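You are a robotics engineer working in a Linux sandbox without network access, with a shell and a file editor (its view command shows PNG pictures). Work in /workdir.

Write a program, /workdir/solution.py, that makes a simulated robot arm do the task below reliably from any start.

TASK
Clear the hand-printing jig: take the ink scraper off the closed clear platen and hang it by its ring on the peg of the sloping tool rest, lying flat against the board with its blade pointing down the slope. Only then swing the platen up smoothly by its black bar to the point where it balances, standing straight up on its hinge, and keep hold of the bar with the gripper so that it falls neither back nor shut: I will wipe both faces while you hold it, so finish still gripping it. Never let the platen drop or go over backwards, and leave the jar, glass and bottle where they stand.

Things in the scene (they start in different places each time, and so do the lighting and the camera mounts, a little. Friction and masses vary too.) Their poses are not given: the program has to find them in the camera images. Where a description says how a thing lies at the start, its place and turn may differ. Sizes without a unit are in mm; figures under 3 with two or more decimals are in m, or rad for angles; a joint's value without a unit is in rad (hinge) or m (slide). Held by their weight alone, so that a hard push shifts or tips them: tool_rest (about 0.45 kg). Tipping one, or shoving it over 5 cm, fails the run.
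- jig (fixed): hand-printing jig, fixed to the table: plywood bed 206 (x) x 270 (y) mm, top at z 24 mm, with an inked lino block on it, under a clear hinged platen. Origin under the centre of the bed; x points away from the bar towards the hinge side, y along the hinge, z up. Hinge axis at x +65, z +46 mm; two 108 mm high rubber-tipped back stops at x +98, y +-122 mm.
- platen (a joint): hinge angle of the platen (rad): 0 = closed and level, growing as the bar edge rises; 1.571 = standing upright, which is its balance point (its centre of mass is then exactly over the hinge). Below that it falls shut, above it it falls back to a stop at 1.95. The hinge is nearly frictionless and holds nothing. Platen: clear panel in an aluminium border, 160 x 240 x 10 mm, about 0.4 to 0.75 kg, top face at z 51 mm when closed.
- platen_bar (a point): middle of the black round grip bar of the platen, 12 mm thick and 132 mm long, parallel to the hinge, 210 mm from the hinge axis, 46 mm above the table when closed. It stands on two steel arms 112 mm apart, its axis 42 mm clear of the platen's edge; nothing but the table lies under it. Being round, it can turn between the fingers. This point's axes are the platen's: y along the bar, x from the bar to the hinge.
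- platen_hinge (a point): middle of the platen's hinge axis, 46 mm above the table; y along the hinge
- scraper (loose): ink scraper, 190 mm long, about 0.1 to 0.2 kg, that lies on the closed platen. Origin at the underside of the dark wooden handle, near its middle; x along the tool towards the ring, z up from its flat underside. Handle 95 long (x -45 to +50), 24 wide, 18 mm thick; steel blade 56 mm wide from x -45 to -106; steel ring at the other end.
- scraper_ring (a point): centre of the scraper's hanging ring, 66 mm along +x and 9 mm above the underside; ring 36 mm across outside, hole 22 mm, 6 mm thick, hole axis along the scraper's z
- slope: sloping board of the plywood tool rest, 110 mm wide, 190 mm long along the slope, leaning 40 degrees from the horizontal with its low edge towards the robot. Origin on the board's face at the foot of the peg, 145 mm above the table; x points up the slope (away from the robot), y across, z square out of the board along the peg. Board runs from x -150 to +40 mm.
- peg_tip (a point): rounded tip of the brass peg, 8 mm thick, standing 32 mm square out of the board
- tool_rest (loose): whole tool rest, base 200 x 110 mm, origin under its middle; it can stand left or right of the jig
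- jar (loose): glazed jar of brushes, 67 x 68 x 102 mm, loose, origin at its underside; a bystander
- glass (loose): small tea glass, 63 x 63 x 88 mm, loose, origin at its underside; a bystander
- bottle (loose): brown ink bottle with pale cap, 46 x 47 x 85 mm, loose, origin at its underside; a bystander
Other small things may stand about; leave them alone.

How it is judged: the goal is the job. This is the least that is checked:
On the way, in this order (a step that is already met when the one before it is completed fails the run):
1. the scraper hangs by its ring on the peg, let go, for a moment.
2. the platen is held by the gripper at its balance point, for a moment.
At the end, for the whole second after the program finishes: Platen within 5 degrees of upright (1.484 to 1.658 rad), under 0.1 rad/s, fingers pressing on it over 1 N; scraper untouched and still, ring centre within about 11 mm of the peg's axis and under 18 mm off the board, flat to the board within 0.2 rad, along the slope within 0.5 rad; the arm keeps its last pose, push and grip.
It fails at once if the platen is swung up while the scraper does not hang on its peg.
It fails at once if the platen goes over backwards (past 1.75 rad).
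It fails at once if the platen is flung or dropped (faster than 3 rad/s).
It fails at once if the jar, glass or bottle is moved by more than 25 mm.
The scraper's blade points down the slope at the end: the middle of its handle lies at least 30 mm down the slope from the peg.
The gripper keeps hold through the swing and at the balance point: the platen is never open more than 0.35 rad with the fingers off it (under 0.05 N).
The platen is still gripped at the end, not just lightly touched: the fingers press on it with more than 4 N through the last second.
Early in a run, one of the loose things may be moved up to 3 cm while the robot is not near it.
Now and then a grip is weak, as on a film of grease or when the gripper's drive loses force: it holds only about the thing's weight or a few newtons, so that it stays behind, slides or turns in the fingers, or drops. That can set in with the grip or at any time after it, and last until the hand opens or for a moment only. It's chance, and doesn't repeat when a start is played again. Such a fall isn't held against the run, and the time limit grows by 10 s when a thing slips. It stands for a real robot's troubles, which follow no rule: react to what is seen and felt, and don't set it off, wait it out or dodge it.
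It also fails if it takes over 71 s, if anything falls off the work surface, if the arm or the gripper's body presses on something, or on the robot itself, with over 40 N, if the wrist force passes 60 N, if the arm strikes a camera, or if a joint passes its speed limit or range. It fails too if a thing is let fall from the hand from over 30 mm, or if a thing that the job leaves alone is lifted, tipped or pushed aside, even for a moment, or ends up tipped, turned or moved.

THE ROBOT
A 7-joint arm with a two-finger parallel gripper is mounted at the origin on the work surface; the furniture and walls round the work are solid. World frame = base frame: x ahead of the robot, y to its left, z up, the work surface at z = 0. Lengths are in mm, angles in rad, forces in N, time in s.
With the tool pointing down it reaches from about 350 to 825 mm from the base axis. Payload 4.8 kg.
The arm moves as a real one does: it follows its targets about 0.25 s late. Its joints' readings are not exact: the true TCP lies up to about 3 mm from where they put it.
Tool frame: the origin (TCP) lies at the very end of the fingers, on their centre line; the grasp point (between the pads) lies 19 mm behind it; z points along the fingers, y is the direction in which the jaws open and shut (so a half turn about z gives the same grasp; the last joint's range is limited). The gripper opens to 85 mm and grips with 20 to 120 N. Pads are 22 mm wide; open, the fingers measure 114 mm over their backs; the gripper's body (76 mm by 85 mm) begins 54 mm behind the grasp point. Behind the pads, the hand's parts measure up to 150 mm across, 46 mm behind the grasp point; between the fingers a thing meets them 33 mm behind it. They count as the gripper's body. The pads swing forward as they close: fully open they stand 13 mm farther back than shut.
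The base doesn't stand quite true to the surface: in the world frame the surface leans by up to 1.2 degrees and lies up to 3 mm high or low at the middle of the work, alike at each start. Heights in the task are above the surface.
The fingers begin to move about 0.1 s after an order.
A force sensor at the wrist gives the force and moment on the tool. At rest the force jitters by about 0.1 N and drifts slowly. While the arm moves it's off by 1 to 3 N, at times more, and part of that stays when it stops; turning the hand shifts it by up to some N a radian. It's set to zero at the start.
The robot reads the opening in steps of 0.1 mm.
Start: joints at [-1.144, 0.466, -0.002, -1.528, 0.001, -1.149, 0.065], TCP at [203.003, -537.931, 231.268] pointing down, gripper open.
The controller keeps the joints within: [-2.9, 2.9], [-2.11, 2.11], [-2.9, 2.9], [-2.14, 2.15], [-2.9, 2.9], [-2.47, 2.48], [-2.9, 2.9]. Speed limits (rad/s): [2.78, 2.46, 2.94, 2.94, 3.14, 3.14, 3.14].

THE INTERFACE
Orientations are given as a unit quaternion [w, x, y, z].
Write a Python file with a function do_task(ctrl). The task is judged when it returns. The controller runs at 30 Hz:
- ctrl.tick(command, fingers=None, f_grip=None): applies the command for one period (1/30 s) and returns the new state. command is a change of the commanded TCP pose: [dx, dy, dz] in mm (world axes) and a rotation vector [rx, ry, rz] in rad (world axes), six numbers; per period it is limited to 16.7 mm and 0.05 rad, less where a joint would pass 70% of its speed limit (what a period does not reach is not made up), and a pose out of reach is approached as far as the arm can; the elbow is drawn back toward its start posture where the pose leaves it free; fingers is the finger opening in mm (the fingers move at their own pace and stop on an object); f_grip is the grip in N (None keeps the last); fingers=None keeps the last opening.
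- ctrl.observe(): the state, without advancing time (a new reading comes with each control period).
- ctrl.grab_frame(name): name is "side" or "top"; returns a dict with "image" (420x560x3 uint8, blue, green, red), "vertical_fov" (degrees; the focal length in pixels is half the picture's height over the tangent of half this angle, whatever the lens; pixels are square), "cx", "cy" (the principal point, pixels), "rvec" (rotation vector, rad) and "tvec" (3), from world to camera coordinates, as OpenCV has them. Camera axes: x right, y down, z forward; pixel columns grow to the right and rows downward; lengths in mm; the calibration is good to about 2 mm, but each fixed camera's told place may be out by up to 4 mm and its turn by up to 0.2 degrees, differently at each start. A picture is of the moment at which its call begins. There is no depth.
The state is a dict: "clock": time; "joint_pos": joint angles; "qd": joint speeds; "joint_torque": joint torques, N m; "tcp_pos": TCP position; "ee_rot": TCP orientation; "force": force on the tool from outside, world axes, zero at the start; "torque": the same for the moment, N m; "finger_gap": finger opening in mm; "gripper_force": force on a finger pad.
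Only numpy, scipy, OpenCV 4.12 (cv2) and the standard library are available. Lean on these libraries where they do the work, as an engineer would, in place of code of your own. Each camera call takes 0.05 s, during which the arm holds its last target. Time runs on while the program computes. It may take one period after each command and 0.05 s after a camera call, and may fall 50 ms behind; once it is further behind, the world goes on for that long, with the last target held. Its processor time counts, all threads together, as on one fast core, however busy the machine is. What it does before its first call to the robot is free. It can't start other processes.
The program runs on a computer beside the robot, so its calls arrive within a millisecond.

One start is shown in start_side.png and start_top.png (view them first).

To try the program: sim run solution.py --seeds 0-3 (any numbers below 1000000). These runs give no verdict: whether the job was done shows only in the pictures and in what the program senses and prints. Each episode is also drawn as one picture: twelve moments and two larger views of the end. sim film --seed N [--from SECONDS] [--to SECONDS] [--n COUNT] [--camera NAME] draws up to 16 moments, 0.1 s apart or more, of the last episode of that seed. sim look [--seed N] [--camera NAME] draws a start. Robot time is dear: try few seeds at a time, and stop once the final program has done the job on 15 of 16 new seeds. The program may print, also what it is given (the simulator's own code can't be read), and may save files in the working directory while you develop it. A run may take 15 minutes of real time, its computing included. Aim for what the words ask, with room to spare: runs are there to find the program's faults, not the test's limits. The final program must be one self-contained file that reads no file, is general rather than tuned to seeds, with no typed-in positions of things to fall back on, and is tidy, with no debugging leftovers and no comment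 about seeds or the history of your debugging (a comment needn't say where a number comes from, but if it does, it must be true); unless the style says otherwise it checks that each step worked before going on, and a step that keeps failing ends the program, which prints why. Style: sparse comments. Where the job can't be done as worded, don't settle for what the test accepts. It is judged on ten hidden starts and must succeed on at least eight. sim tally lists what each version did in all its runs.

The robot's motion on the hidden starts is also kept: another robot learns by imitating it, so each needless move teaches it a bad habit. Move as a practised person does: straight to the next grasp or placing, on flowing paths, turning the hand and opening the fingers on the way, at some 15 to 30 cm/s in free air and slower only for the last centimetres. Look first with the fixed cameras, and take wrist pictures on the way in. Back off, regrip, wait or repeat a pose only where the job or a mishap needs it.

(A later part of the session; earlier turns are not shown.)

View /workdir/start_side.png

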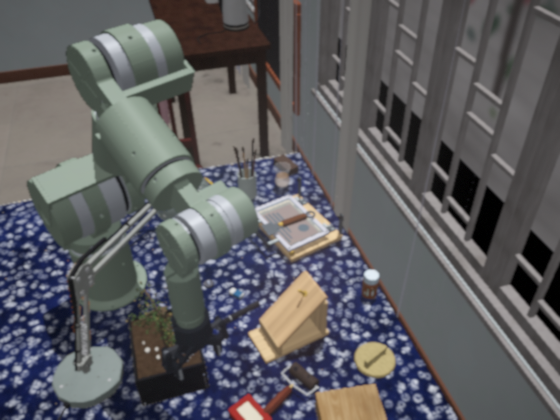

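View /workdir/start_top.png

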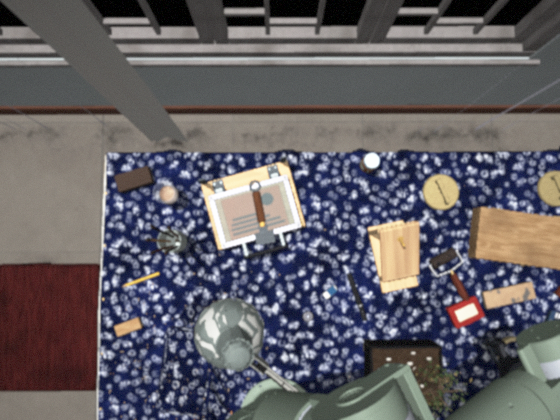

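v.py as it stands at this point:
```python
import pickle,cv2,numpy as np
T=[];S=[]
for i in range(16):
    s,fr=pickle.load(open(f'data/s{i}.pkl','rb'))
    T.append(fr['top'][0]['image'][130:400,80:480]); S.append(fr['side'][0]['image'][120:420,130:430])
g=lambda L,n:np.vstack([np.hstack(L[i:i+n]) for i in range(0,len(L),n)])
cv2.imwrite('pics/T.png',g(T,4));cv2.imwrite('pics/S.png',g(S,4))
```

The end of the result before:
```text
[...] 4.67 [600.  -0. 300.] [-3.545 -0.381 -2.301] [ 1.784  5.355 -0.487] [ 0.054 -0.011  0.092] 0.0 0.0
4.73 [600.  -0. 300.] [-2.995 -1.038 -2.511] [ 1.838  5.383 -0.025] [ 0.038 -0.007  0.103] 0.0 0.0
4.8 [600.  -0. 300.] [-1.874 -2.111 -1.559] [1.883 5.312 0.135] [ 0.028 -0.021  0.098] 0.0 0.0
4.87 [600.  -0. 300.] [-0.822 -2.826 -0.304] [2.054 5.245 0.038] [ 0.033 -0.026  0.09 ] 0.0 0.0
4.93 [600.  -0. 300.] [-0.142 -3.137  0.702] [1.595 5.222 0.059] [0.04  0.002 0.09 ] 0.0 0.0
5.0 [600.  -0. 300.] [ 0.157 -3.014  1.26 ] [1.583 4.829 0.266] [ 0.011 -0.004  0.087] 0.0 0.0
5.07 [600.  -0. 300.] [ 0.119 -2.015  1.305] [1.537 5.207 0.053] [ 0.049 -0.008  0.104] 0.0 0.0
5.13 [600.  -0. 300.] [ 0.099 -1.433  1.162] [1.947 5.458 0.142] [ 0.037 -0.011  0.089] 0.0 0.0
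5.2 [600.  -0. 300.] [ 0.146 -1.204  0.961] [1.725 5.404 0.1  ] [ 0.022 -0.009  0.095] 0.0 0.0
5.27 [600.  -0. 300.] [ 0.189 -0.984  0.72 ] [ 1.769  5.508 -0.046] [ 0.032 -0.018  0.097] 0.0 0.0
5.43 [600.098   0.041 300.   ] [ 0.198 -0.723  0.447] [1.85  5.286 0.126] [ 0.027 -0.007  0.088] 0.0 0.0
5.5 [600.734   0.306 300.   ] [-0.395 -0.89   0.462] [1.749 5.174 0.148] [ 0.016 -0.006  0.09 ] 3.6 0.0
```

```bash
cd /workdir; cat > vis.py <<'E'
import cv2
import numpy as np
from scipy.ndimage import map_coordinates
from scipy.optimize import least_squares
from scipy.spatial.transform import Rotation as Rot
SLOPE=np.radians(40)
def rot(yaw=0., pitch=0.):
    c,s,cp,sp=np.cos(yaw),np.sin(yaw),np.cos(pitch),np.sin(pitch)
    return np.array([[c*cp,-s,-c*sp],[s*cp,c,-s*sp],[sp,0,cp]])
def box(x,y,z): return np.array([(a,b,c) for a in x for b in y for c in z],float)
class View:
    def __init__(s,f):
        s.bgr=f['image'].astype(np.float32)
        s.f=s.bgr.shape[0]/2/np.tan(np.radians(f['vertical_fov'])/2)
        s.c=np.array([f['cx'],f['cy']]); s.R=cv2.Rodrigues(np.asarray(f['rvec'],float))[0]; s.t=np.asarray(f['tvec'],float)
        s.eye=-s.R.T@s.t; s.warm=s.bgr[...,2]-s.bgr[...,0]
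    def project(s,P):
        q=P@s.R.T+s.t; return s.f*q[...,:2]/q[...,2:]+s.c
    def on_level(s,px,z):
        px=np.asarray(px,float); d=np.concatenate([(px-s.c)/s.f,np.ones(px.shape[:-1]+(1,))],-1)@s.R
        return s.eye+d*(z-s.eye[2])/d[...,2:]
def sample(im,px): return map_coordinates(im,[px[...,1],px[...,0]],order=1,mode='nearest')
def outline(view,parts,pos,R,step=2.5):
    hulls=[];P=[];N=[]
    for part in parts:
        px=view.project(part@R.T+pos).astype(np.float32); k=cv2.convexHull(px,returnPoints=False).ravel(); hulls.append(px[k])
        for a,b in zip(k,np.roll(k,-1)):
            d=px[b]-px[a]; L=np.hypot(*d)
            for u in np.arange(2,L-2,step)/L:
                P.append(part[a]+u*(part[b]-part[a])); N.append((d[1]/L,-d[0]/L))
    P=np.array(P);N=np.array(N); px=view.project(P@R.T+pos)
    keep=[all(cv2.pointPolygonTest(h,tuple(p+o*n),False)<0 for h in hulls for o in (.3,3)) for p,n in zip(px,N)]
    return P[keep],N[keep]
def edge_offsets(im,px,n,reach,floor):
    t=np.arange(-reach-1,reach+1.01,.25)
    prof=sample(im,px[:,None]+t[:,None]*n[:,None])
    drop=prof[:,:-8]-prof[:,8:]; t=t[4:-4]
    k=drop.argmax(1); top=drop.max(1)
    w=np.clip(drop-.6*top[:,None],0,None)*(abs(t-t[k,None])<2)
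    return (w@t)/(w.sum(1)+1e-9),(top>floor)&(k>0)&(k<len(t)-1)
def rest_parts(d=(-150,50,10,10,22,34)):
    return [box((-150,40),(-55,55),(-d[3],0))@rot(0,SLOPE).T+[0,0,145],box(d[:2],(-55,55),(0,d[2])),box(d[4:6],(-55,55),(0,150))]
JIG=[box((-103,103),(-135,135),(0,24)),box((-103,57),(-120,120),(41,51))]
def coarse(view,mask,depth,inside,outside,z):
    dist=cv2.distanceTransform(mask.astype(np.uint8),cv2.DIST_L2,3)
    v,u=np.nonzero(dist[::3,::3]>depth*view.f/(view.eye[2]-z))
    C=view.on_level(np.c_[u,v]*3,z); C=C[(C[:,0]>300)&(np.hypot(C[:,0],C[:,1])<850)]; C[:,2]=0
    best=(-1,);m=mask.astype(np.float32)
    mid=inside.mean(0)*[1,1,0]
    for yaw in np.radians(np.arange(-60,61,5)):
        R=rot(yaw); O=C-R@mid
        sc=sample(m,view.project(O[:,None]+inside@R.T)).mean(1)-sample(m,view.project(O[:,None]+outside@R.T)).mean(1)
        k=sc.argmax()
        if sc[k]>best[0]: best=(sc[k],O[k],yaw)
    return best
def rim(x,y,z,n=6):
    u=np.linspace(0,1,n,endpoint=False)[:,None]; c=np.array([(x[0],-y,z),(x[1],-y,z),(x[1],y,z),(x[0],y,z)],float)
    return np.vstack([a+u*(b-a) for a,b in zip(c,np.roll(c,-1,0))])
def fit(view,parts,pos,yaw,reaches=(6,3,2)):
    p=np.r_[pos[:2],yaw]
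    for reach in reaches:
        P,N=outline(view,parts,np.r_[p[:2],pos[2]],rot(p[2]))
        pr=lambda p:view.project(P@rot(p[2]).T+np.r_[p[:2],pos[2]])
        px=pr(p); o,ok=edge_offsets(view.warm,px,N,reach,18)
        r=least_squares(lambda p:(((pr(p)-px)*N).sum(1)-o)[ok],p,loss='cauchy',f_scale=reach/5,x_scale=[1,1,.01]); p=r.x
    return p,(abs(r.fun)<.8).sum()/len(P),(px+o[:,None]*N)[ok],r.fun
E
cat > t1.py <<'E'
from vis import *
import pickle,time
np.set_printoptions(precision=2,suppress=True,linewidth=160)
ims=[];out=[]
for i in range(16):
    s,fr=pickle.load(open(f'data/s{i}.pkl','rb')); T=View(fr['top'][0]);S=View(fr['side'][0]); t=time.time()
    solid=cv2.morphologyEx((cv2.blur(T.warm,(3,3))>-12).astype(np.uint8),cv2.MORPH_CLOSE,np.ones((3,3)))
    j=coarse(T,solid,25,np.vstack([rim((-92,92),124,24),rim((-50,50),70,50,3)]),rim((-118,118),150,24),40)
    B=lambda P:P@rot(0,SLOPE).T+[0,0,145]
    wood=T.warm>20
    r=coarse(T,wood,35,B(np.vstack([rim((-145,32),47,0),rim((-100,-10),20,0,2)])),np.vstack([B(rim((-150,58),72,0)[:18]),rim((-165,0),60,5)[18:]]),110)
    t=time.time()-t
    row=[]
    for c,parts in((j,JIG),(r,rest_parts())):
        p,q,e,f=fit(T,parts,c[1],c[2]); p2,q2,e2,f2=fit(S,parts,np.r_[p[:2],0],p[2]); row.append((p,p2))
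        print(i,round(t,2),round(c[0],2),p,round(q,2),(p2-p)*[1,1,57],round(q2,2))
        for V,pp,ee in((T,p,e),(S,p2,e2)):
            cc=(V.project(np.r_[pp[:2],0]+rot(pp[2])@np.vstack(parts).mean(0))-62).astype(int)
            im=cv2.resize(V.bgr[cc[1]:cc[1]+124,cc[0]:cc[0]+124].astype(np.uint8),None,fx=4,fy=4,interpolation=cv2.INTER_CUBIC)
            for part in parts:
                px=(V.project(part@rot(pp[2]).T+np.r_[pp[:2],0])-cc+.5)*4
                cv2.polylines(im,[cv2.convexHull(px.astype(np.int32))],True,(0,255,0),1)
            for a in ee: cv2.circle(im,tuple(((a-cc+.5)*4).astype(int)),1,(0,0,255),-1)
            ims.append(im)
    out.append(row)
pickle.dump(out,open('data/poses.pkl','wb'))
g=lambda L,n:np.vstack([np.hstack(L[i:i+n]) for i in range(0,len(L),n)])
cv2.imwrite('pics/a.png',g(ims[:8]+ims[44:48],4))
# straightness of the skirting board
s,fr=pickle.load(open(f'data/s1.pkl','rb')); T=View(fr['top'][0])
xs=np.r_[10:120:10,190:555:10]; ys=[]
for x in xs:
    c=T.warm[80:110,x-4:x+5].mean(1); w=np.clip(c-.6*c.max(),0,None); ys.append((w*np.arange(80,110)).sum()/w.sum())
print(np.polyfit((xs-280)/280,ys,2))
E
python3 t1.py
```

View /workdir/pics/a.png

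```text
0 0.25 0.99 [613.74  72.96   0.14] 0.44 [-0.91  8.6  -0.13] 0.8
0 0.25 0.93 [ 563.95 -365.84   -0.24] 0.8 [-6.65  3.5  -1.49] 0.71
1 0.25 0.91 [600.55 -59.56  -0.  ] 0.37 [ 3.86 -1.46 -0.25] 0.83
1 0.25 0.96 [575.31 317.69   0.01] 0.8 [ 6.25 -5.24  1.52] 0.59
2 0.2 0.96 [600.59   9.52   0.02] 0.46 [ 3.   10.5   0.35] 0.82
2 0.2 0.91 [ 593.37 -343.6    -0.18] 0.7 [1.35 6.25 0.07] 0.68
3 0.19 0.97 [640.81  21.4    0.03] 0.47 [ 5.38  5.74 -0.3 ] 0.73
3 0.19 0.98 [ 648.02 -307.18    0.01] 0.79 [ 0.54  1.51 -1.35] 0.79
4 0.25 0.93 [573.86 110.83   0.04] 0.45 [5.87 2.76 0.28] 0.66
4 0.25 0.99 [597.06 343.23  -0.02] 0.79 [3.76 9.55 0.58] 0.66
5 0.25 0.97 [612.91 -46.23  -0.25] 0.5 [ 3.3  12.08 -0.27] 0.47
5 0.25 0.92 [ 610.28 -340.74   -0.14] 0.71 [4.53 4.91 0.19] 0.68
6 0.25 0.98 [636.44 -61.76  -0.14] 0.51 [ 3.95  9.71 -0.3 ] 0.61
6 0.25 0.99 [ 633.15 -324.48    0.18] 0.84 [ 2.66  6.12 -1.41] 0.65
7 0.25 0.94 [616.11 -22.79  -0.33] 0.47 [ 1.68  3.93 -0.69] 0.52
7 0.25 1.0 [652.15 234.53  -0.12] 0.74 [-2.8   5.33 -0.1 ] 0.76
8 0.26 0.96 [616.63 100.07   0.08] 0.46 [ 1.19 -3.88  0.09] 0.79
8 0.26 0.94 [ 567.76 -329.78   -0.13] 0.72 [ 5.28 -4.45 -0.49] 0.8
9 0.22 0.96 [603.52   8.79   0.11] 0.43 [-5.58  7.35  0.18] 0.85
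9 0.22 0.91 [ 477.16 -369.27   -0.21] 0.81 [-10.5    5.86  -0.71] 0.79
10 0.25 1.0 [ 598.97 -115.24   -0.24] 0.46 [ 1.8  10.52 -1.82] 0.36
10 0.25 1.0 [601.53 273.22  -0.08] 0.77 [-1.72 11.01  0.76] 0.62
11 0.25 0.99 [575.07 -59.61  -0.36] 0.46 [ 9.42 12.81 -0.95] 0.51
11 0.25 1.0 [641.33 275.12  -0.  ] 0.79 [ 6.51 10.67  0.96] 0.59
12 0.21 0.95 [616.22  24.23  -0.18] 0.52 [ 0.5   7.07 -0.55] 0.63
12 0.21 1.0 [607.   274.44   0.02] 0.75 [-4.62  5.47  1.16] 0.67
13 0.21 0.97 [647.32  91.91   0.  ] 0.45 [-4.34  5.88  1.27] 0.79
13 0.21 0.98 [610.59 324.9    0.15] 0.79 [-3.15  8.43  1.41] 0.56
14 0.22 0.96 [572.44 -40.83  -0.07] 0.39 [-1.17 -2.19 -0.42] 0.61
14 0.22 0.83 [ 614.81 -360.29    0.22] 0.79 [ 0.92 -3.75 -0.99] 0.8
15 0.26 0.95 [579.04 -73.83  -0.1 ] 0.45 [ 3.48  4.45 -0.73] 0.57
15 0.26 0.92 [ 600.98 -341.56   -0.1 ] 0.81 [-2.41  0.05 -1.63] 0.6
[ 0.59 -4.34 90.12]
```

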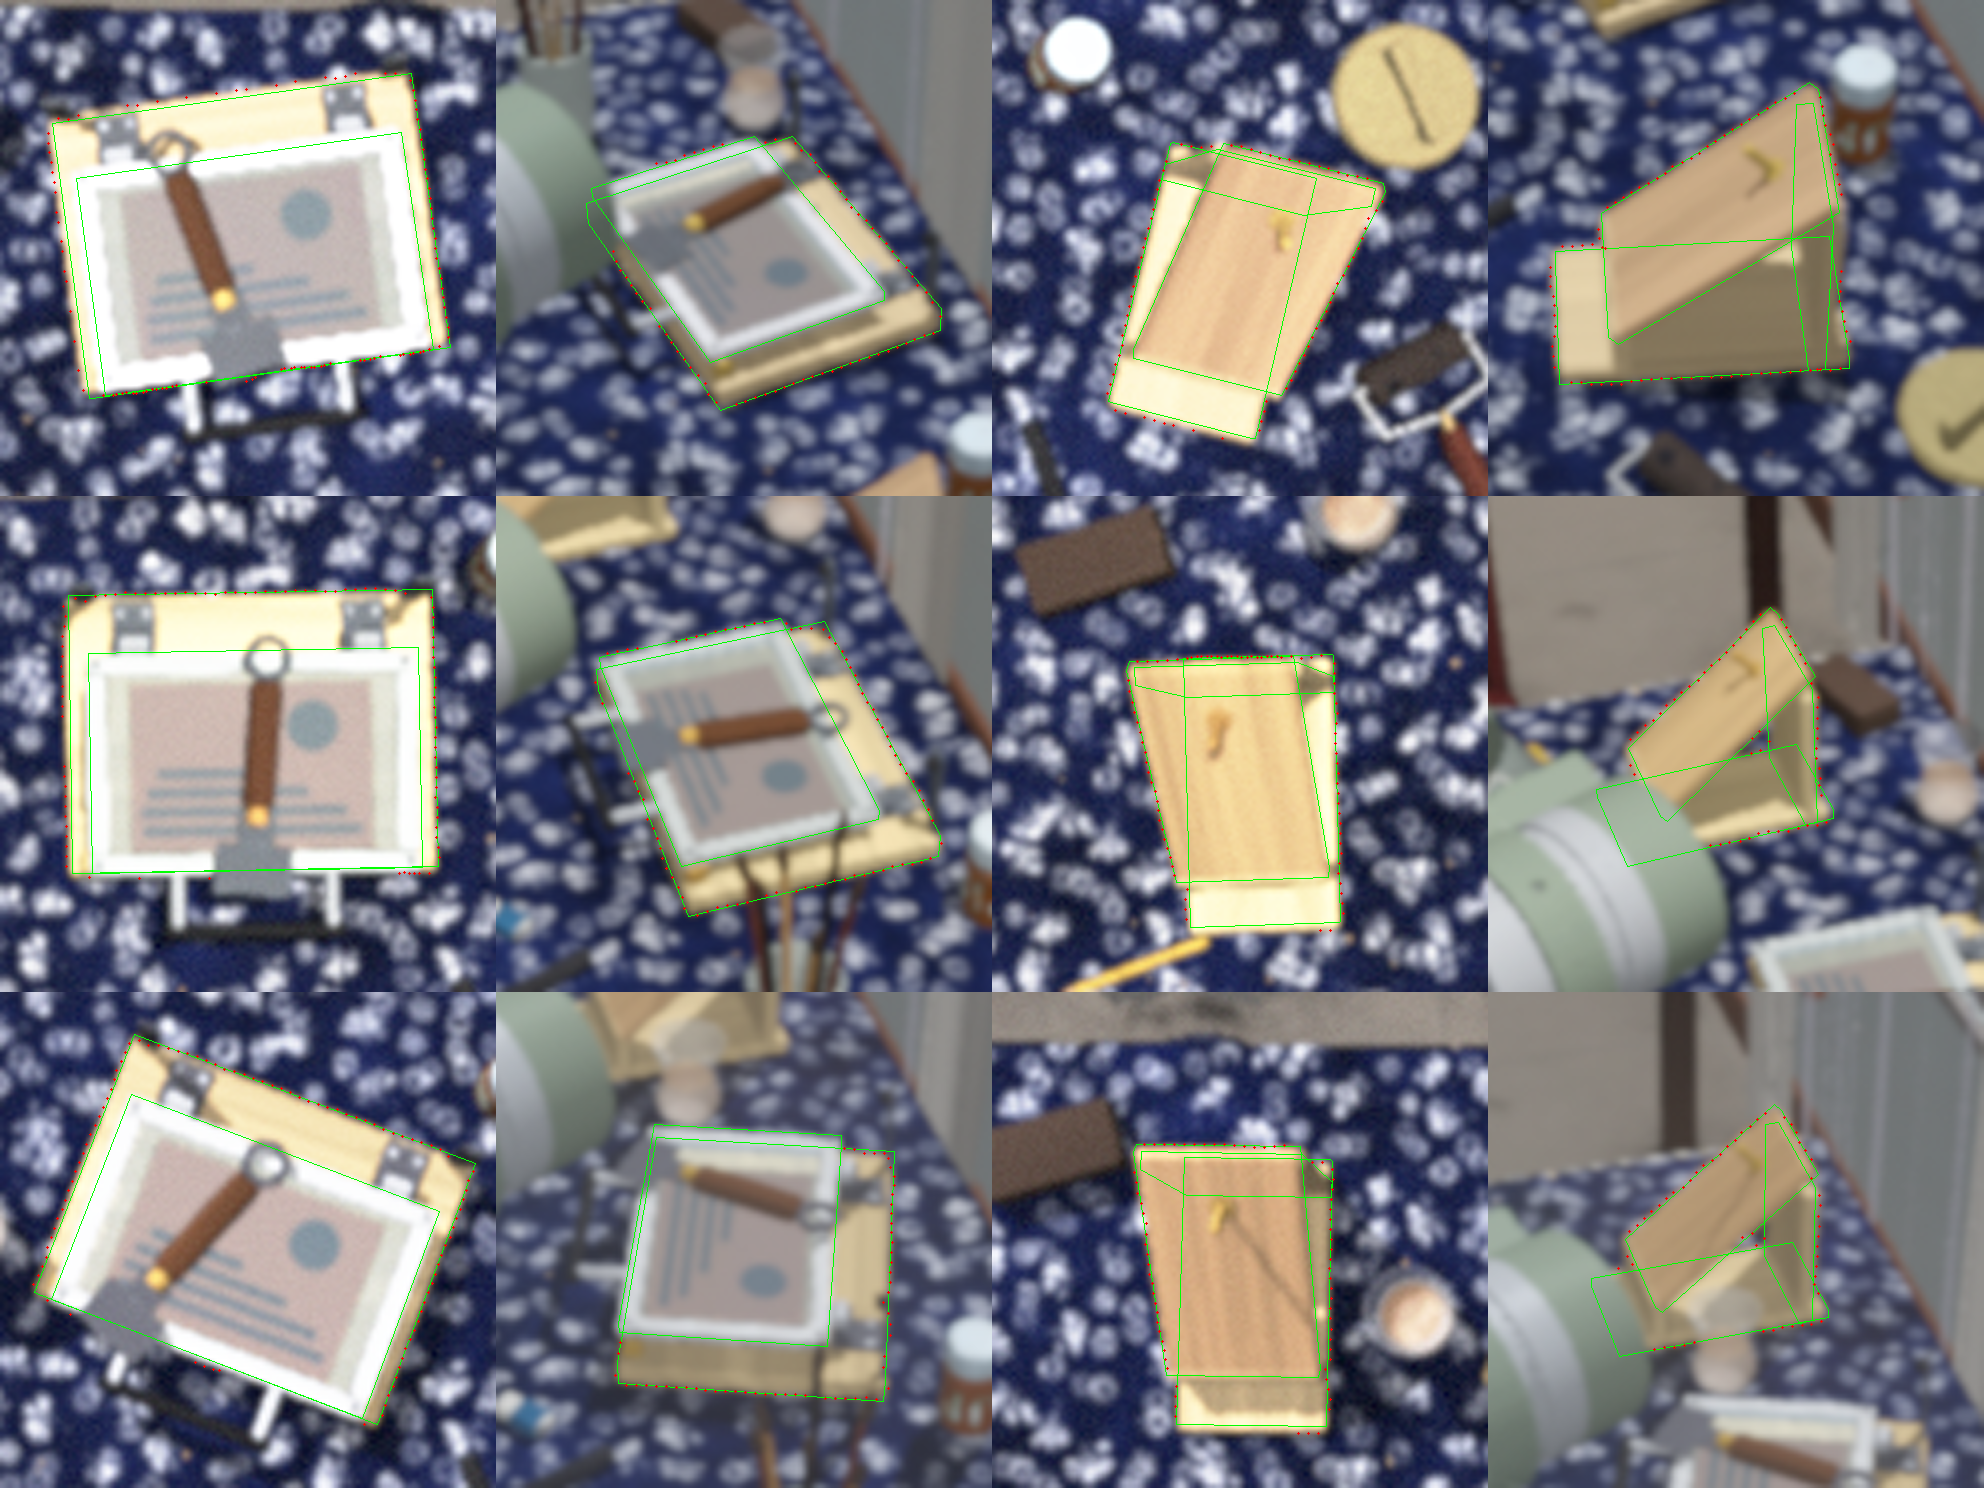

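```bash
cd /workdir; cat > t2.py <<'E'
from vis import *
import pickle,time
np.set_printoptions(precision=2,suppress=True,linewidth=160)
out=pickle.load(open('data/poses.pkl','rb'))
V=[]
for i in range(16):
    s,fr=pickle.load(open(f'data/s{i}.pkl','rb')); V.append((View(fr['top'][0]),View(fr['side'][0])))
def fit(view,parts,p,reaches=(3,2),z=3):
    p=np.r_[p[:3],.3]
    for reach in reaches:
        P,N=outline(view,parts,np.r_[p[:2],z],rot(p[2]))
        pr=lambda p:view.project(P@rot(p[2]).T+np.r_[p[:2],z])+p[3]*N
        px=pr(p); o,ok=edge_offsets(view.warm,px,N,reach,18)
        r=least_squares(lambda p:(((pr(p)-px)*N).sum(1)-o)[ok],p,loss='cauchy',f_scale=reach/5,x_scale=[1,1,.01,1]); p=r.x
    return p,P[ok],r.fun,len(P)
d=np.array([-150,50,10,10,22,34.])
def cost(d):
    c=[]
    for v,o in zip(V,out):
        for k in (0,1):
            p,P,f,n=fit(v[k],rest_parts(d),o[1][k]); c.append(np.log1p((f/.3)**2).mean())
    return np.mean(c)
for it in range(2):
  for dv in ([1,1,0,0,0,0],[0,0,1,0,0,0],[0,0,0,1,0,0],[0,0,0,0,1,1]):
    ts=[-3,-1.5,0,1.5,3]; cs=[cost(d+t*np.array(dv)) for t in ts]; d=d+ts[np.argmin(cs)]*np.array(dv); print(d,np.array(cs)*100)
A=[];B=[];C=[];D=[]
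for v,o in zip(V,out):
    p,P,f,n=fit(v[0],JIG,o[0][0]); p2,_,f2,_=fit(v[1],JIG,o[0][1]);q,_,g,_=fit(v[0],rest_parts(d),o[1][0]);q2,_,g2,_=fit(v[1],rest_parts(d),o[1][1])
    print(p,(p2-p)*[1,1,57,1],q,(q2-q)*[1,1,57,1],np.array([np.median(abs(x)) for x in(f,f2,g,g2)]))
    def rect(v,pos,R,ext,sc):
        a=np.arange(ext,-ext,-1/sc); G=np.stack([*np.meshgrid(a,a,indexing='ij'),np.zeros((len(a),)*2)],-1)
        return cv2.remap(v.bgr,v.project(G@R.T+pos).astype(np.float32),None,cv2.INTER_CUBIC)
    A.append(rect(v[0],np.r_[p[:2],54],rot(p[2]),175,2));B.append(rect(v[0],np.r_[q[:2],148],rot(q[2],SLOPE),70,5));C.append(rect(v[1],np.r_[q2[:2],148],rot(q2[2],SLOPE),70,5))
I=[np.mean(x,0).clip(0,255).astype(np.uint8) for x in(A,B,C)]
for x in I: cv2.drawMarker(x,(350,350),(0,0,255))
cv2.line(I[0],(218,640),(482,640),(0,0,255));cv2.rectangle(I[0],(110,236),(590,556),(0,0,255))
cv2.imwrite('pics/a.png',np.hstack(I))
E
python3 t2.py
```

View /workdir/pics/a.png

```text
[-153.   47.   10.   10.   22.   34.] [75.03 82.96 93.43 98.28 91.37]
[-153.   47.   13.   10.   22.   34.] [81.1  77.82 75.03 72.47 70.83]
[-153.    47.    13.    11.5   22.    34. ] [79.26 74.35 70.83 68.11 68.66]
[-153.    47.    13.    11.5   25.    37. ] [66.75 69.26 68.11 67.32 63.46]
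[-153.    47.    13.    11.5   25.    37. ] [74.16 64.1  63.46 70.92 82.88]
[-153.    47.    16.    11.5   25.    37. ] [68.16 65.17 63.46 62.76 62.29]
[-153.    47.    16.    11.5   25.    37. ] [68.32 64.18 62.29 62.9  65.12]
[-153.    47.    16.    11.5   28.    40. ] [67.34 66.34 62.29 59.04 58.93]
[616.21  75.92   0.14   0.98] [-4.58  2.98  0.01 -0.89] [ 562.4  -364.33   -0.24    0.26] [-4.87 -0.28 -0.85 -0.15] [0.17 0.18 0.13 0.25]
[597.27 -57.07   0.     0.92] [ 6.16 -6.68 -0.51 -0.91] [572.89 316.81   0.01   0.24] [ 5.34 -9.01 -0.65 -0.09] [0.17 0.19 0.2  0.24]
[602.93   7.08   0.02   0.9 ] [-0.27 10.22  0.3  -0.77] [ 597.29 -343.56   -0.17    0.46] [-0.42  4.26 -0.15 -0.22] [0.14 0.23 0.17 0.21]
[642.78  23.57   0.03   0.79] [ 2.35  0.21 -0.22 -1.  ] [ 646.13 -306.36    0.01    0.25] [ 1.16 -1.56 -1.15 -0.44] [0.17 0.17 0.18 0.34]
[576.07 108.52   0.05   0.87] [ 2.65  1.89  0.03 -0.91] [594.09 342.38  -0.02   0.24] [ 2.11  4.69  0.98 -0.63] [0.18 0.14 0.19 0.15]
[611.53 -43.9   -0.24   0.72] [ 2.34  7.37 -0.91 -0.54] [ 612.43 -340.63   -0.14    0.2 ] [ 1.    2.47  0.43 -0.22] [0.17 0.39 0.18 0.32]
[634.16 -62.68  -0.13   0.6 ] [ 4.67  7.6  -0.38 -0.39] [ 631.03 -323.9     0.18    0.02] [ 3.65  3.96 -0.87 -0.22] [0.15 0.32 0.12 0.37]
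[617.79 -25.25  -0.33   0.82] [-2.35  8.43 -0.09  0.09] [650.89 234.06  -0.11   0.19] [-4.73  1.18 -0.52 -0.22] [0.22 0.23 0.16 0.26]
[613.51  96.95   0.09   0.98] [ 3.33 -4.4  -0.18 -1.17] [ 571.97 -329.95   -0.12    0.33] [ 1.84 -6.32 -0.37 -0.36] [0.21 0.15 0.14 0.2 ]
[606.01   6.25   0.12   1.02] [-9.03  6.54 -0.02 -1.2 ] [ 474.56 -367.7    -0.21    0.25] [-9.21  1.97 -0.78 -0.14] [0.2  0.18 0.14 0.25]
[ 598.77 -113.93   -0.26    0.75] [ 1.28  5.9  -0.74 -1.  ] [598.61 272.1   -0.08   0.32] [-1.38  7.85 -0.53 -0.15] [0.14 0.22 0.14 0.22]
[572.47 -57.34  -0.36   0.79] [11.08  7.36 -1.01 -0.92] [639.2  274.64   0.     0.27] [ 5.49  5.66 -1.37 -0.07] [0.24 0.21 0.19 0.2 ]
[618.96  26.33  -0.19   0.9 ] [-3.4   2.06 -0.23 -0.9 ] [604.8  273.52   0.02   0.29] [-5.92  1.13  0.34 -0.42] [0.18 0.42 0.17 0.38]
[645.95  91.22   0.03   0.75] [-4.06  3.32 -0.14 -0.76] [609.35 324.14   0.15   0.13] [-2.71  6.96  0.04 -0.49] [0.14 0.3  0.15 0.3 ]
[570.15 -42.79  -0.07   0.76] [-0.99 -2.21 -0.13 -0.55] [ 616.18 -359.63    0.22    0.09] [-0.85 -5.9   0.06 -0.31] [0.19 0.38 0.19 0.24]
[581.1  -71.77  -0.1    0.81] [-0.32  0.24 -0.03 -0.61] [ 599.51 -340.71   -0.11    0.13] [-1.55 -3.24 -0.6  -0.23] [0.14 0.31 0.14 0.28]
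```

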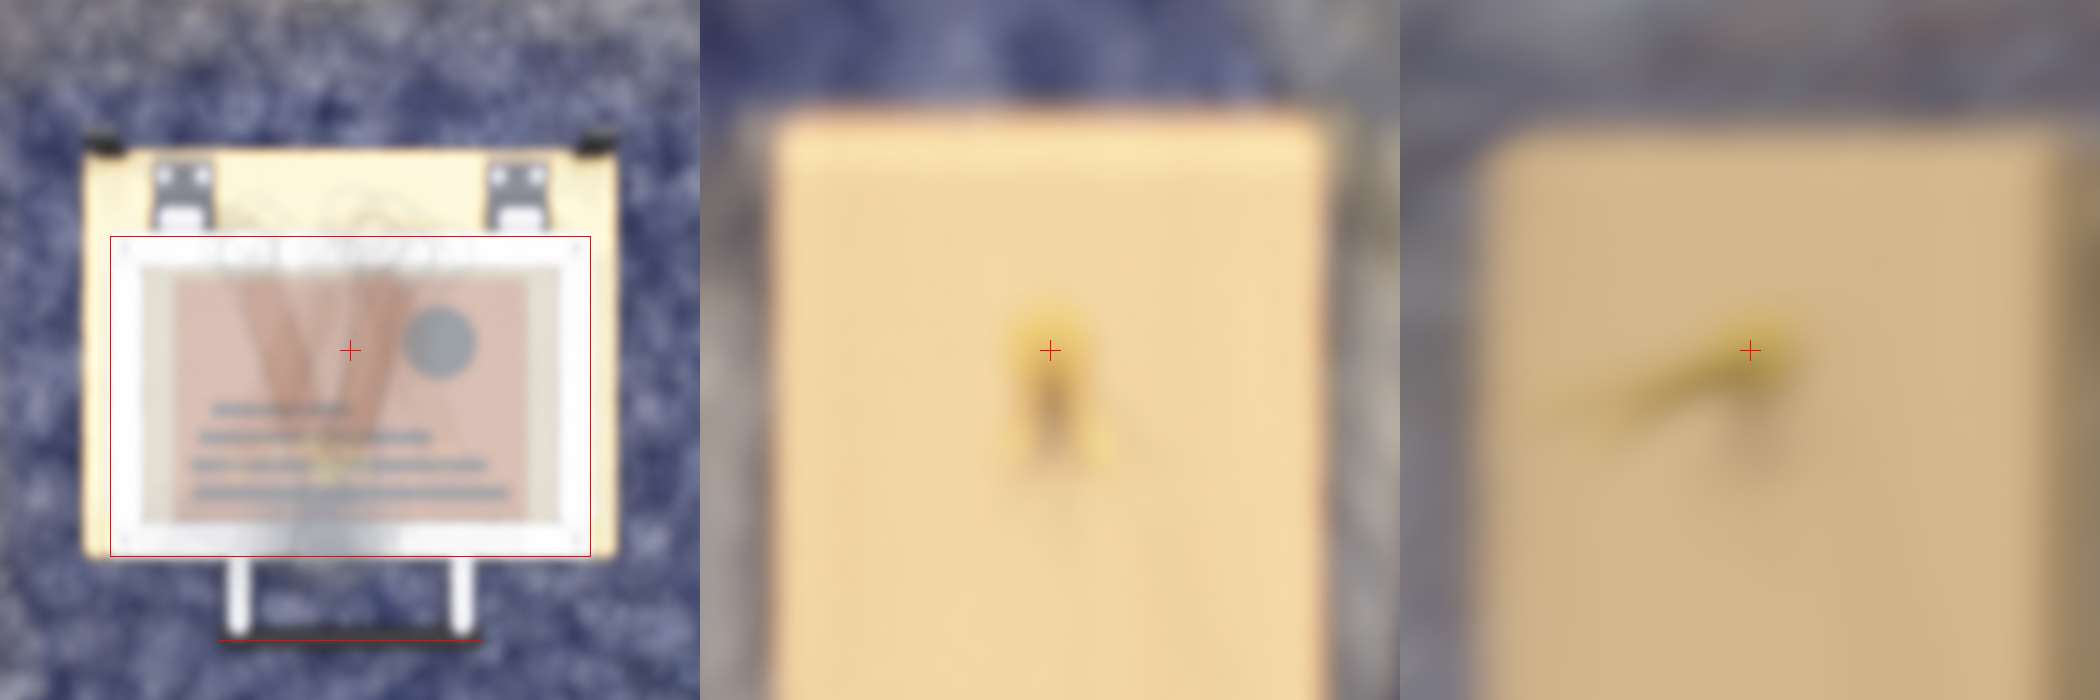

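```bash
cd /workdir; cat >> vis.py <<'E'
REST=rest_parts((-153,47,13,12,27,39))
def fit(view,parts,p,reaches=(6,3,2),z=3):
    p=np.r_[p[:3],.3]
    for reach in reaches:
        P,N=outline(view,parts,np.r_[p[:2],z],rot(p[2]))
        pr=lambda p:view.project(P@rot(p[2]).T+np.r_[p[:2],z])+p[3]*N
        px=pr(p); o,ok=edge_offsets(view.warm,px,N,reach,18)
        r=least_squares(lambda p:(((pr(p)-px)*N).sum(1)-o)[ok],p,loss='cauchy',f_scale=reach/5,x_scale=[1,1,.01,1]); p=r.x
    return p
def scene(T):
    solid=cv2.morphologyEx((cv2.blur(T.warm,(3,3))>-12).astype(np.uint8),cv2.MORPH_CLOSE,np.ones((3,3)))
    j=coarse(T,solid,25,np.vstack([rim((-92,92),124,24),rim((-50,50),70,50,3)]),rim((-118,118),150,24),40)
    B=lambda P:P@rot(0,SLOPE).T+[0,0,145]
    r=coarse(T,T.warm>20,35,B(np.vstack([rim((-145,32),47,0),rim((-100,-10),20,0,2)])),np.vstack([B(rim((-150,58),72,0)[:18]),rim((-165,0),60,5)[18:]]),110)
    return fit(T,JIG,np.r_[j[1][:2],j[2]]),fit(T,REST,np.r_[r[1][:2],r[2]])
def scr(T,j):
    b,g,r=cv2.split(T.bgr); br=(r-g)/(r+g+10)
    n,lab,st,cen=cv2.connectedComponentsWithStats((br>.15).astype(np.uint8))
    k=max(range(1,n),key=lambda k:st[k,4]*(np.linalg.norm(T.on_level(cen[k],66)[:2]-j[:2])<130))
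    v,u=np.nonzero(lab==k); P=T.on_level(np.c_[u,v],66); c=P.mean(0); a=np.linalg.svd(P-c,full_matrices=False)[2][0]; a*=np.sign(a[0])
    return c,np.arctan2(a[1],a[0])
E
cat > t3.py <<'E'
from vis import *
import pickle
np.set_printoptions(precision=2,suppress=True,linewidth=160)
A=[]
for i in range(16):
    s,fr=pickle.load(open(f'data/s{i}.pkl','rb')); v=View(fr['top'][0]); j,r=scene(v); c,y=scr(v,j); print(c,y,rot(j[2]).T@(c-np.r_[j[:2],0]))
    G=np.stack([*np.meshgrid(np.arange(-125,100,.2),np.arange(-40,40,.2)),np.zeros((400,1125))],-1)
    A.append(cv2.remap(v.bgr,v.project(G@rot(y).T+c).astype(np.float32),None,cv2.INTER_CUBIC)); print(A[-1][200,600])
I=np.mean(A,0).clip(0,255);b,g,r=cv2.split(I);br=(r-g)/(r+g+10);J=cv2.cvtColor((br*700+50).clip(0,255),cv2.COLOR_GRAY2BGR)
I=np.vstack([I,J]).astype(np.uint8)
for x in range(-120,100,10): cv2.line(I,(625+5*x,390),(625+5*x,410),(0,0,255));cv2.putText(I,str(x),(612+5*x,425),0,.4,(0,0,255))
cv2.imwrite('pics/a.png',I)
E
python3 t3.py
cat vis.py > e2.py; cat >> e2.py <<'E'
import pickle
np.set_printoptions(precision=2,suppress=True,linewidth=160)
def R_(s): return Rot.from_quat(s['ee_rot'],scalar_first=True)
def do_task(ctrl):
    s=ctrl.observe(); P=[s['tcp_pos'].copy(),R_(s)]; log=[]; F=[]
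    def tick(d,f=None,g=None):
        d=np.r_[d,np.zeros(6-len(d))]
        s=ctrl.tick(d,fingers=f,f_grip=g); P[0]=P[0]+d[:3]; P[1]=Rot.from_rotvec(d[3:])*P[1]; log.append((s,P[0].copy(),P[1].as_quat())); return s
    def snap(): F.append((ctrl.observe(),{n:ctrl.grab_frame(n) for n in('side','top')})); return View(F[-1][1]['top'])
    def mv(p,yaw,tilt,T,fing=None,w=15):
        R=Rot.from_euler('ZY',[yaw,-tilt])*Rot.from_euler('x',np.pi)
        d=np.r_[np.array(p)-P[0],(R*P[1].inv()).as_rotvec()]; n=int(T*30)
        u=np.linspace(0,1,n+1); u=u**3*(10-15*u+6*u*u)
        for du in np.r_[np.diff(u),np.zeros(w)]: tick(d*du,fing)
        return snap()
    def touch(d,n,pr=False):
        f0=np.mean([tick([0,0,0])['force'] for _ in range(5)],0)
        for k in range(n):
            s=tick(d*.3)
            if (s['force']-f0)@d<-1.5: break
        print('touch',k,s['tcp_pos'],P[0],s['force']-f0,s['finger_gap']); p=s['tcp_pos']
        if pr:
            for k in range(15): s=tick([0,0,0]); print('  ',s['tcp_pos']-P[0],s['force']-f0,s['torque'])
        return p
    T=snap(); j,r=scene(T); key=int(abs(T.t[0])*1000); print('KEY',key)
    T=mv([450,-300,320],-.5,0,2,0)
    c,y=scr(T,j); print(j,r,c,y)
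    mv(c+[0,0,200],y,0,1.5)
    for q in([48,110],[48,-110],[-94,-110],[-94,110]):
        p=rot(j[2])@np.r_[q,0]+np.r_[j[:2],0]
        mv(p+[0,0,130],j[2],0,1.2,w=0);mv(p+[0,0,65],j[2],0,.8); z=touch(np.array([0,0,-1.]),80,q==[48,110])[2]; mv(p+[0,0,130],j[2],0,.6,w=0)
    del F[2:]
    g=c-rot(y)@[7,0,0]
    mv([*g[:2],130],y,0,1,55); mv([*g[:2],59],y,0,1)
    for k in range(20): s=tick([0,0,0],0,60); print(k,s['finger_gap'],s['gripper_force'],s['force'],s['tcp_pos']-P[0])
    snap();mv([*g[:2],190],y,0,1); s=ctrl.observe(); print(s['force'],s['torque'],s['finger_gap'])
    B=rot(r[2],SLOPE); o=np.r_[r[:2],148]
    T=mv(o+B@[-66,0,80],r[2],SLOPE,2); r=fit(T,REST,r,(12,6,3,2));B=rot(r[2],SLOPE); o=np.r_[r[:2],148];print(r)
    mv(o+B@[-66,0,45],r[2],SLOPE,.7)
    p=touch(-B[:,2],180); print(B.T@(p-o)); tick(B[:,2]*2); snap()
    for k in range(15): tick([0,0,0],50)
    mv(o+B@[-66,0,90],r[2],SLOPE,.7); mv([480,j[1],200],0,0,2)
    pickle.dump((log,F,j,r),open(f'data/e2_{key}.pkl','wb'))
E
sim run e2.py --seeds 0-1
```

View /workdir/pics/a.png

```text
[612.35 109.34  66.  ] 0.36743573327066154 [ 0.89 33.63 66.  ]
[ 60.59  82.24 126.17]
[587.4 -63.7  66. ] -0.07659093687306005 [-9.9 -6.6 66. ]
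[ 55.68  82.61 126.91]
[598.36  23.56  66.  ] -0.42586038354495087 [-4.22 16.58 66.  ]
[ 71.19  95.22 148.46]
[628.48  16.68  66.  ] -0.3074569465660493 [-14.51  -6.44  66.  ]
[ 77.98 104.74 157.14]
[571.94  97.79  66.  ] -0.27301664451890084 [ -4.65 -10.51  66.  ]
[ 83.23 111.42 171.86]
[594.51 -50.87  66.  ] -0.6835141114515216 [-14.9 -10.8  66. ]
[ 75.63 106.73 161.91]
[638.64 -52.89  66.  ] -0.30264609723454833 [ 3.16 10.29 66.  ]
[ 87.74 108.49 151.6 ]
[619.51   7.42  66.  ] 0.01782911540792973 [-8.98 31.46 66.  ]
[ 75.29 104.84 161.36]
[614.84  87.66  66.  ] -0.047304351872858356 [ 0.54 -9.36 66.  ]
[ 77.62 109.52 176.05]
[599.67  39.75  66.  ] 0.5439998143353154 [-2.4  34.01 66.  ]
[ 76.84 104.25 164.22]
[ 585.19 -139.93   66.  ] 0.08705732696976125 [ -6.3  -28.65  66.  ]
[ 87.92 103.99 149.52]
[572.58 -22.02  66.  ] -0.7284119620823375 [-23.11  23.74  66.  ]
[ 58.85  82.92 124.45]
[606.21   5.28  66.  ] -0.5751775486897278 [ -8.64 -23.04  66.  ]
[ 73.17 100.06 149.68]
[626.71 125.42  66.  ] -0.48996032884788393 [-18.3  34.7  66. ]
[105.89 127.57 183.46]
[558.3   -9.57  66.  ] 0.22896657775949045 [-14.17  32.29  66.  ]
[ 72.35 100.52 148.33]
[568.2  -79.09  66.  ] -0.39223086783809025 [-12.08  -8.6   66.  ]
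[103.54 127.   183.21]
seed 0: ran (44.42 s, 0.25 s of it while the program computed)
  peaks (forces smoothed over 0.04 s; joint_speed as a share of its limit): {'wrist_N': 44.82, 'joint_speed': 0.66}
  printed:
    KEY 31090
    [616.2   75.94   0.14   0.98] [ 562.37 -364.31   -0.24    0.29] [613.  109.5  66. ] 0.37433889582813307
    touch 57 [643.77 179.93  51.9 ] [648.12 191.63  47.6 ] [-0.35 -0.1   3.22] 0.0
       [ -4.32 -11.71   4.17] [-4.28  0.59 20.26] [0.05 1.16 0.07]
       [ -4.29 -11.7    4.14] [-9.39  0.49 28.01] [0.01 2.18 0.07]
       [ -4.26 -11.69   4.14] [-12.7   -0.99  28.65] [-0.29  2.85  0.07]
       [ -4.26 -11.69   4.13] [-12.27  -0.82  28.6 ] [-0.27  2.76  0.07]
       [ -4.28 -11.7    4.13] [-10.59   0.13  29.08] [-0.05  2.39  0.07]
       [ -4.28 -11.7    4.13] [-9.76  0.24 28.6 ] [-0.02  2.26  0.07]
       [ -4.27 -11.69   4.14] [-10.01   0.01  28.57] [-0.11  2.31  0.07]
       [ -4.27 -11.7    4.13] [-10.43  -0.28  29.79] [-0.13  2.43  0.07]
       [ -4.27 -11.69   4.12] [-11.09  -0.1   31.55] [-0.11  2.53  0.06]
       [ -4.26 -11.7    4.12] [-11.7   -0.13  32.87] [-0.09  2.66  0.08]
       [ -4.26 -11.69   4.11] [-12.33  -0.25  33.62] [-0.11  2.78  0.07]
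       [ -4.26 -11.69   4.11] [-12.65  -0.25  33.99] [-0.13  2.83  0.08]
       [ -4.26 -11.7    4.11] [-12.42  -0.09  33.98] [-0.12  2.83  0.08]
       [ -4.26 -11.7    4.11] [-12.58  -0.31  33.9 ] [-0.12  2.83  0.08]
       [ -4.25 -11.69   4.12] [-12.55  -0.3   33.9 ] [-0.13  2.83  0.08]
    touch 60 [675.02 -38.08  51.1 ] [679.31 -26.15  46.7 ] [-0.39  0.75  5.85] 0.0
    touch 54 [534.63 -58.    52.94] [538.74 -46.28  48.5 ] [-1.42  0.62  7.33] 0.0
    touch 51 [503.15 159.78  53.73] [507.56 171.5   49.4 ] [-1.67 -0.11  8.87] 0.0
    0 54.970000000000006 0.0 [-8.38 -5.86  0.04] [ -3.76 -11.75   3.4 ]
    1 54.970000000000006 0.0 [-8.46 -5.79  0.22] [ -3.8  -11.77   3.32]
    2 54.970000000000006 0.0 [-8.37 -5.73  0.11] [ -3.87 -11.78   3.18]
    3 51.405 0.0 [-8.48 -5.83  0.13] [ -3.97 -11.77   3.  ]
    4 46.690000000000005 0.0 [-8.67 -5.58 -0.14] [ -4.08 -11.77   2.8 ]
    5 41.745000000000005 0.0 [-8.7  -5.54  0.07] [ -4.2  -11.76   2.59]
    6 36.8 0.0 [-8.34 -5.28  0.16] [ -4.31 -11.74   2.4 ]
    7 31.740000000000006 0.41173783130943775 [-9.02 -4.74  0.95] [ -4.41 -11.71   2.21]
    8 26.794999999999998 0.25375700555741787 [-8.46 -5.08  0.63] [ -4.49 -11.7    2.08]
    9 22.31 56.537505984306335 [-18.38  -4.79  37.07] [ -4.44 -11.75   2.16]
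    10 22.195 58.518240451812744 [-11.54  -1.68  32.47] [ -4.4  -11.8    2.16]
    11 22.195 58.11504006385803 [-10.76  -1.44  29.56] [ -4.4  -11.8    2.18]
    12 22.195 57.90501058101654 [-9.77 -3.25 27.68] [ -4.41 -11.78   2.19]
    13 22.195 57.75590658187866 [-9.11 -3.29 26.35] [ -4.42 -11.77   2.19]
    14 22.195 57.63103365898132 [-8.68 -2.44 25.13] [ -4.42 -11.78   2.2 ]
    15 22.195 57.61411964893341 [-8.15 -2.42 24.35] [ -4.42 -11.79   2.21]
    16 22.195 57.64402627944946 [-7.75 -2.6  23.53] [ -4.42 -11.78   2.21]
    17 22.195 57.67393112182617 [-7.38 -2.46 23.05] [ -4.42 -11.78   2.22]
    18 22.195 57.70666837692261 [-7.05 -2.2  22.26] [ -4.43 -11.79   2.22]
    19 22.195 57.73629605770111 [-6.58 -2.07 21.66] [ -4.43 -11.78   2.23]
    [-8.57 -5.78 -1.38] [-0.17  0.29  0.09] 22.080000000000002
    [ 565.34 -381.66   -0.25    0.21]
    touch 47 [ 492.47 -372.93  132.89] [ 497.22 -364.59  129.02] [-1.45  0.62  1.  ] 22.080000000000002
    [-65.49  -9.24  35.22]
seed 1: ran (46.65 s, 0.28 s of it while the program computed)
  peaks (forces smoothed over 0.04 s; joint_speed as a share of its limit): {'wrist_N': 43.86, 'joint_speed': 0.68}
  printed:
    KEY 23716
    [597.24 -57.05   0.     0.93] [573.41 316.85   0.01   0.33] [587.74 -63.93  66.  ] -0.08835606481582167
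    touch 53 [645.05  52.65  51.63] [644.91  53.09  48.8 ] [-0.44  0.13  5.33] 0.0
       [ 0.17 -0.47  2.7 ] [-3.46  1.6  20.56] [0.31 0.76 0.08]
       [ 0.21 -0.48  2.65] [-8.16  2.62 27.55] [0.47 1.67 0.08]
       [ 0.25 -0.47  2.64] [-11.9    1.83  29.23] [0.32 2.38 0.07]
       [ 0.25 -0.48  2.64] [-11.78   1.88  29.99] [0.34 2.38 0.07]
       [ 0.23 -0.48  2.63] [-10.39   2.45  30.49] [0.46 2.08 0.07]
       [ 0.23 -0.49  2.64] [-9.76  2.54 30.27] [0.47 1.95 0.07]
       [ 0.23 -0.48  2.64] [-9.92  2.35 30.15] [0.4  2.02 0.08]
       [ 0.23 -0.48  2.63] [-10.39   2.28  30.85] [0.38 2.09 0.07]
       [ 0.24 -0.48  2.62] [-10.73   2.44  32.51] [0.42 2.16 0.07]
       [ 0.24 -0.48  2.61] [-11.1    2.43  33.77] [0.44 2.27 0.07]
       [ 0.25 -0.49  2.61] [-11.78   2.45  34.38] [0.45 2.37 0.07]
       [ 0.25 -0.49  2.61] [-12.12   2.55  35.  ] [0.45 2.44 0.07]
       [ 0.25 -0.49  2.61] [-12.29   2.63  35.35] [0.46 2.48 0.06]
       [ 0.25 -0.49  2.61] [-12.23   2.59  35.27] [0.44 2.49 0.08]
       [ 0.25 -0.49  2.61] [-12.39   2.46  35.4 ] [0.45 2.51 0.08]
    touch 55 [ 645.68 -167.58   51.18] [ 645.56 -166.91   48.2 ] [-2.81 -1.53 15.3 ] 0.0
    touch 48 [ 503.59 -167.75   53.1 ] [ 503.56 -167.33   50.3 ] [-2.21  1.31 13.24] 0.0
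    touch 47 [503.5   52.33  53.6 ] [502.91  52.67  50.6 ] [-0.13 -0.1   3.44] 0.0
    0 54.970000000000006 0.0 [1.94 4.77 0.03] [ 0.43 -0.44  1.3 ]
    1 54.970000000000006 0.0 [1.83 4.81 0.01] [ 0.42 -0.44  1.27]
    2 54.970000000000006 0.0 [1.77 4.74 0.3 ] [ 0.41 -0.43  1.24]
    3 51.405 0.0 [1.8  4.82 0.05] [ 0.39 -0.44  1.22]
    4 46.690000000000005 0.0 [1.83 4.79 0.07] [ 0.39 -0.44  1.2 ]
    5 41.745000000000005 0.0 [1.75 4.78 0.19] [ 0.38 -0.45  1.17]
    6 36.8 2.21072293817997 [0.96 0.41 3.33] [ 0.37 -0.49  1.16]
    7 31.740000000000006 0.3457343950867653 [1.75 4.83 0.4 ] [ 0.35 -0.49  1.13]
    8 26.794999999999998 0.4033159464597702 [1.71 3.37 0.98] [ 0.34 -0.53  1.11]
    9 22.31 57.017592787742615 [-6.02  7.48 34.25] [ 0.42 -0.54  1.22]
    10 22.31 59.54651355743408 [-0.29  8.64 31.05] [ 0.5  -0.59  1.23]
    11 22.31 59.36885476112366 [-1.12  8.55 30.78] [ 0.5  -0.6   1.22]
    12 22.31 59.45962607860565 [-2.3   7.52 31.2 ] [ 0.51 -0.57  1.22]
    13 22.31 59.545621275901794 [-3.3  8.3 32. ] [ 0.51 -0.59  1.21]
    14 22.31 59.68619406223297 [-4.31  8.5  33.33] [ 0.52 -0.58  1.21]
    15 22.195 60.726542472839355 [ 1.67  4.73 -1.59] [ 0.49 -0.55  1.02]
    16 22.195 61.02315902709961 [1.73 4.88 0.71] [ 0.54 -0.46  1.  ]
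    17 22.195 61.141966581344604 [1.51 4.42 2.23] [ 0.59 -0.4   1.  ]
    18 22.770000000000003 39.001171588897705 [ 1.78  4.98 -1.61] [ 0.58 -0.33  0.94]
    19 23.0 34.49175953865051 [ 1.91  4.9  -1.4 ] [ 0.62 -0.27  0.93]
    [ 1.7   4.73 -1.69] [ 0.03 -0.01  0.1 ] 23.0
    [596.12 306.79   0.02   0.34]
    touch 132 [543.87 295.65 112.04] [542.29 305.79 109.48] [-2.04 -0.19  4.37] 23.0
    [-63.29 -10.17   6.16]
seed 0 drawn, picture: /workdir/pics/film_20_0.png
seed 1 drawn, picture: /workdir/pics/film_20_1.png
2 run
```

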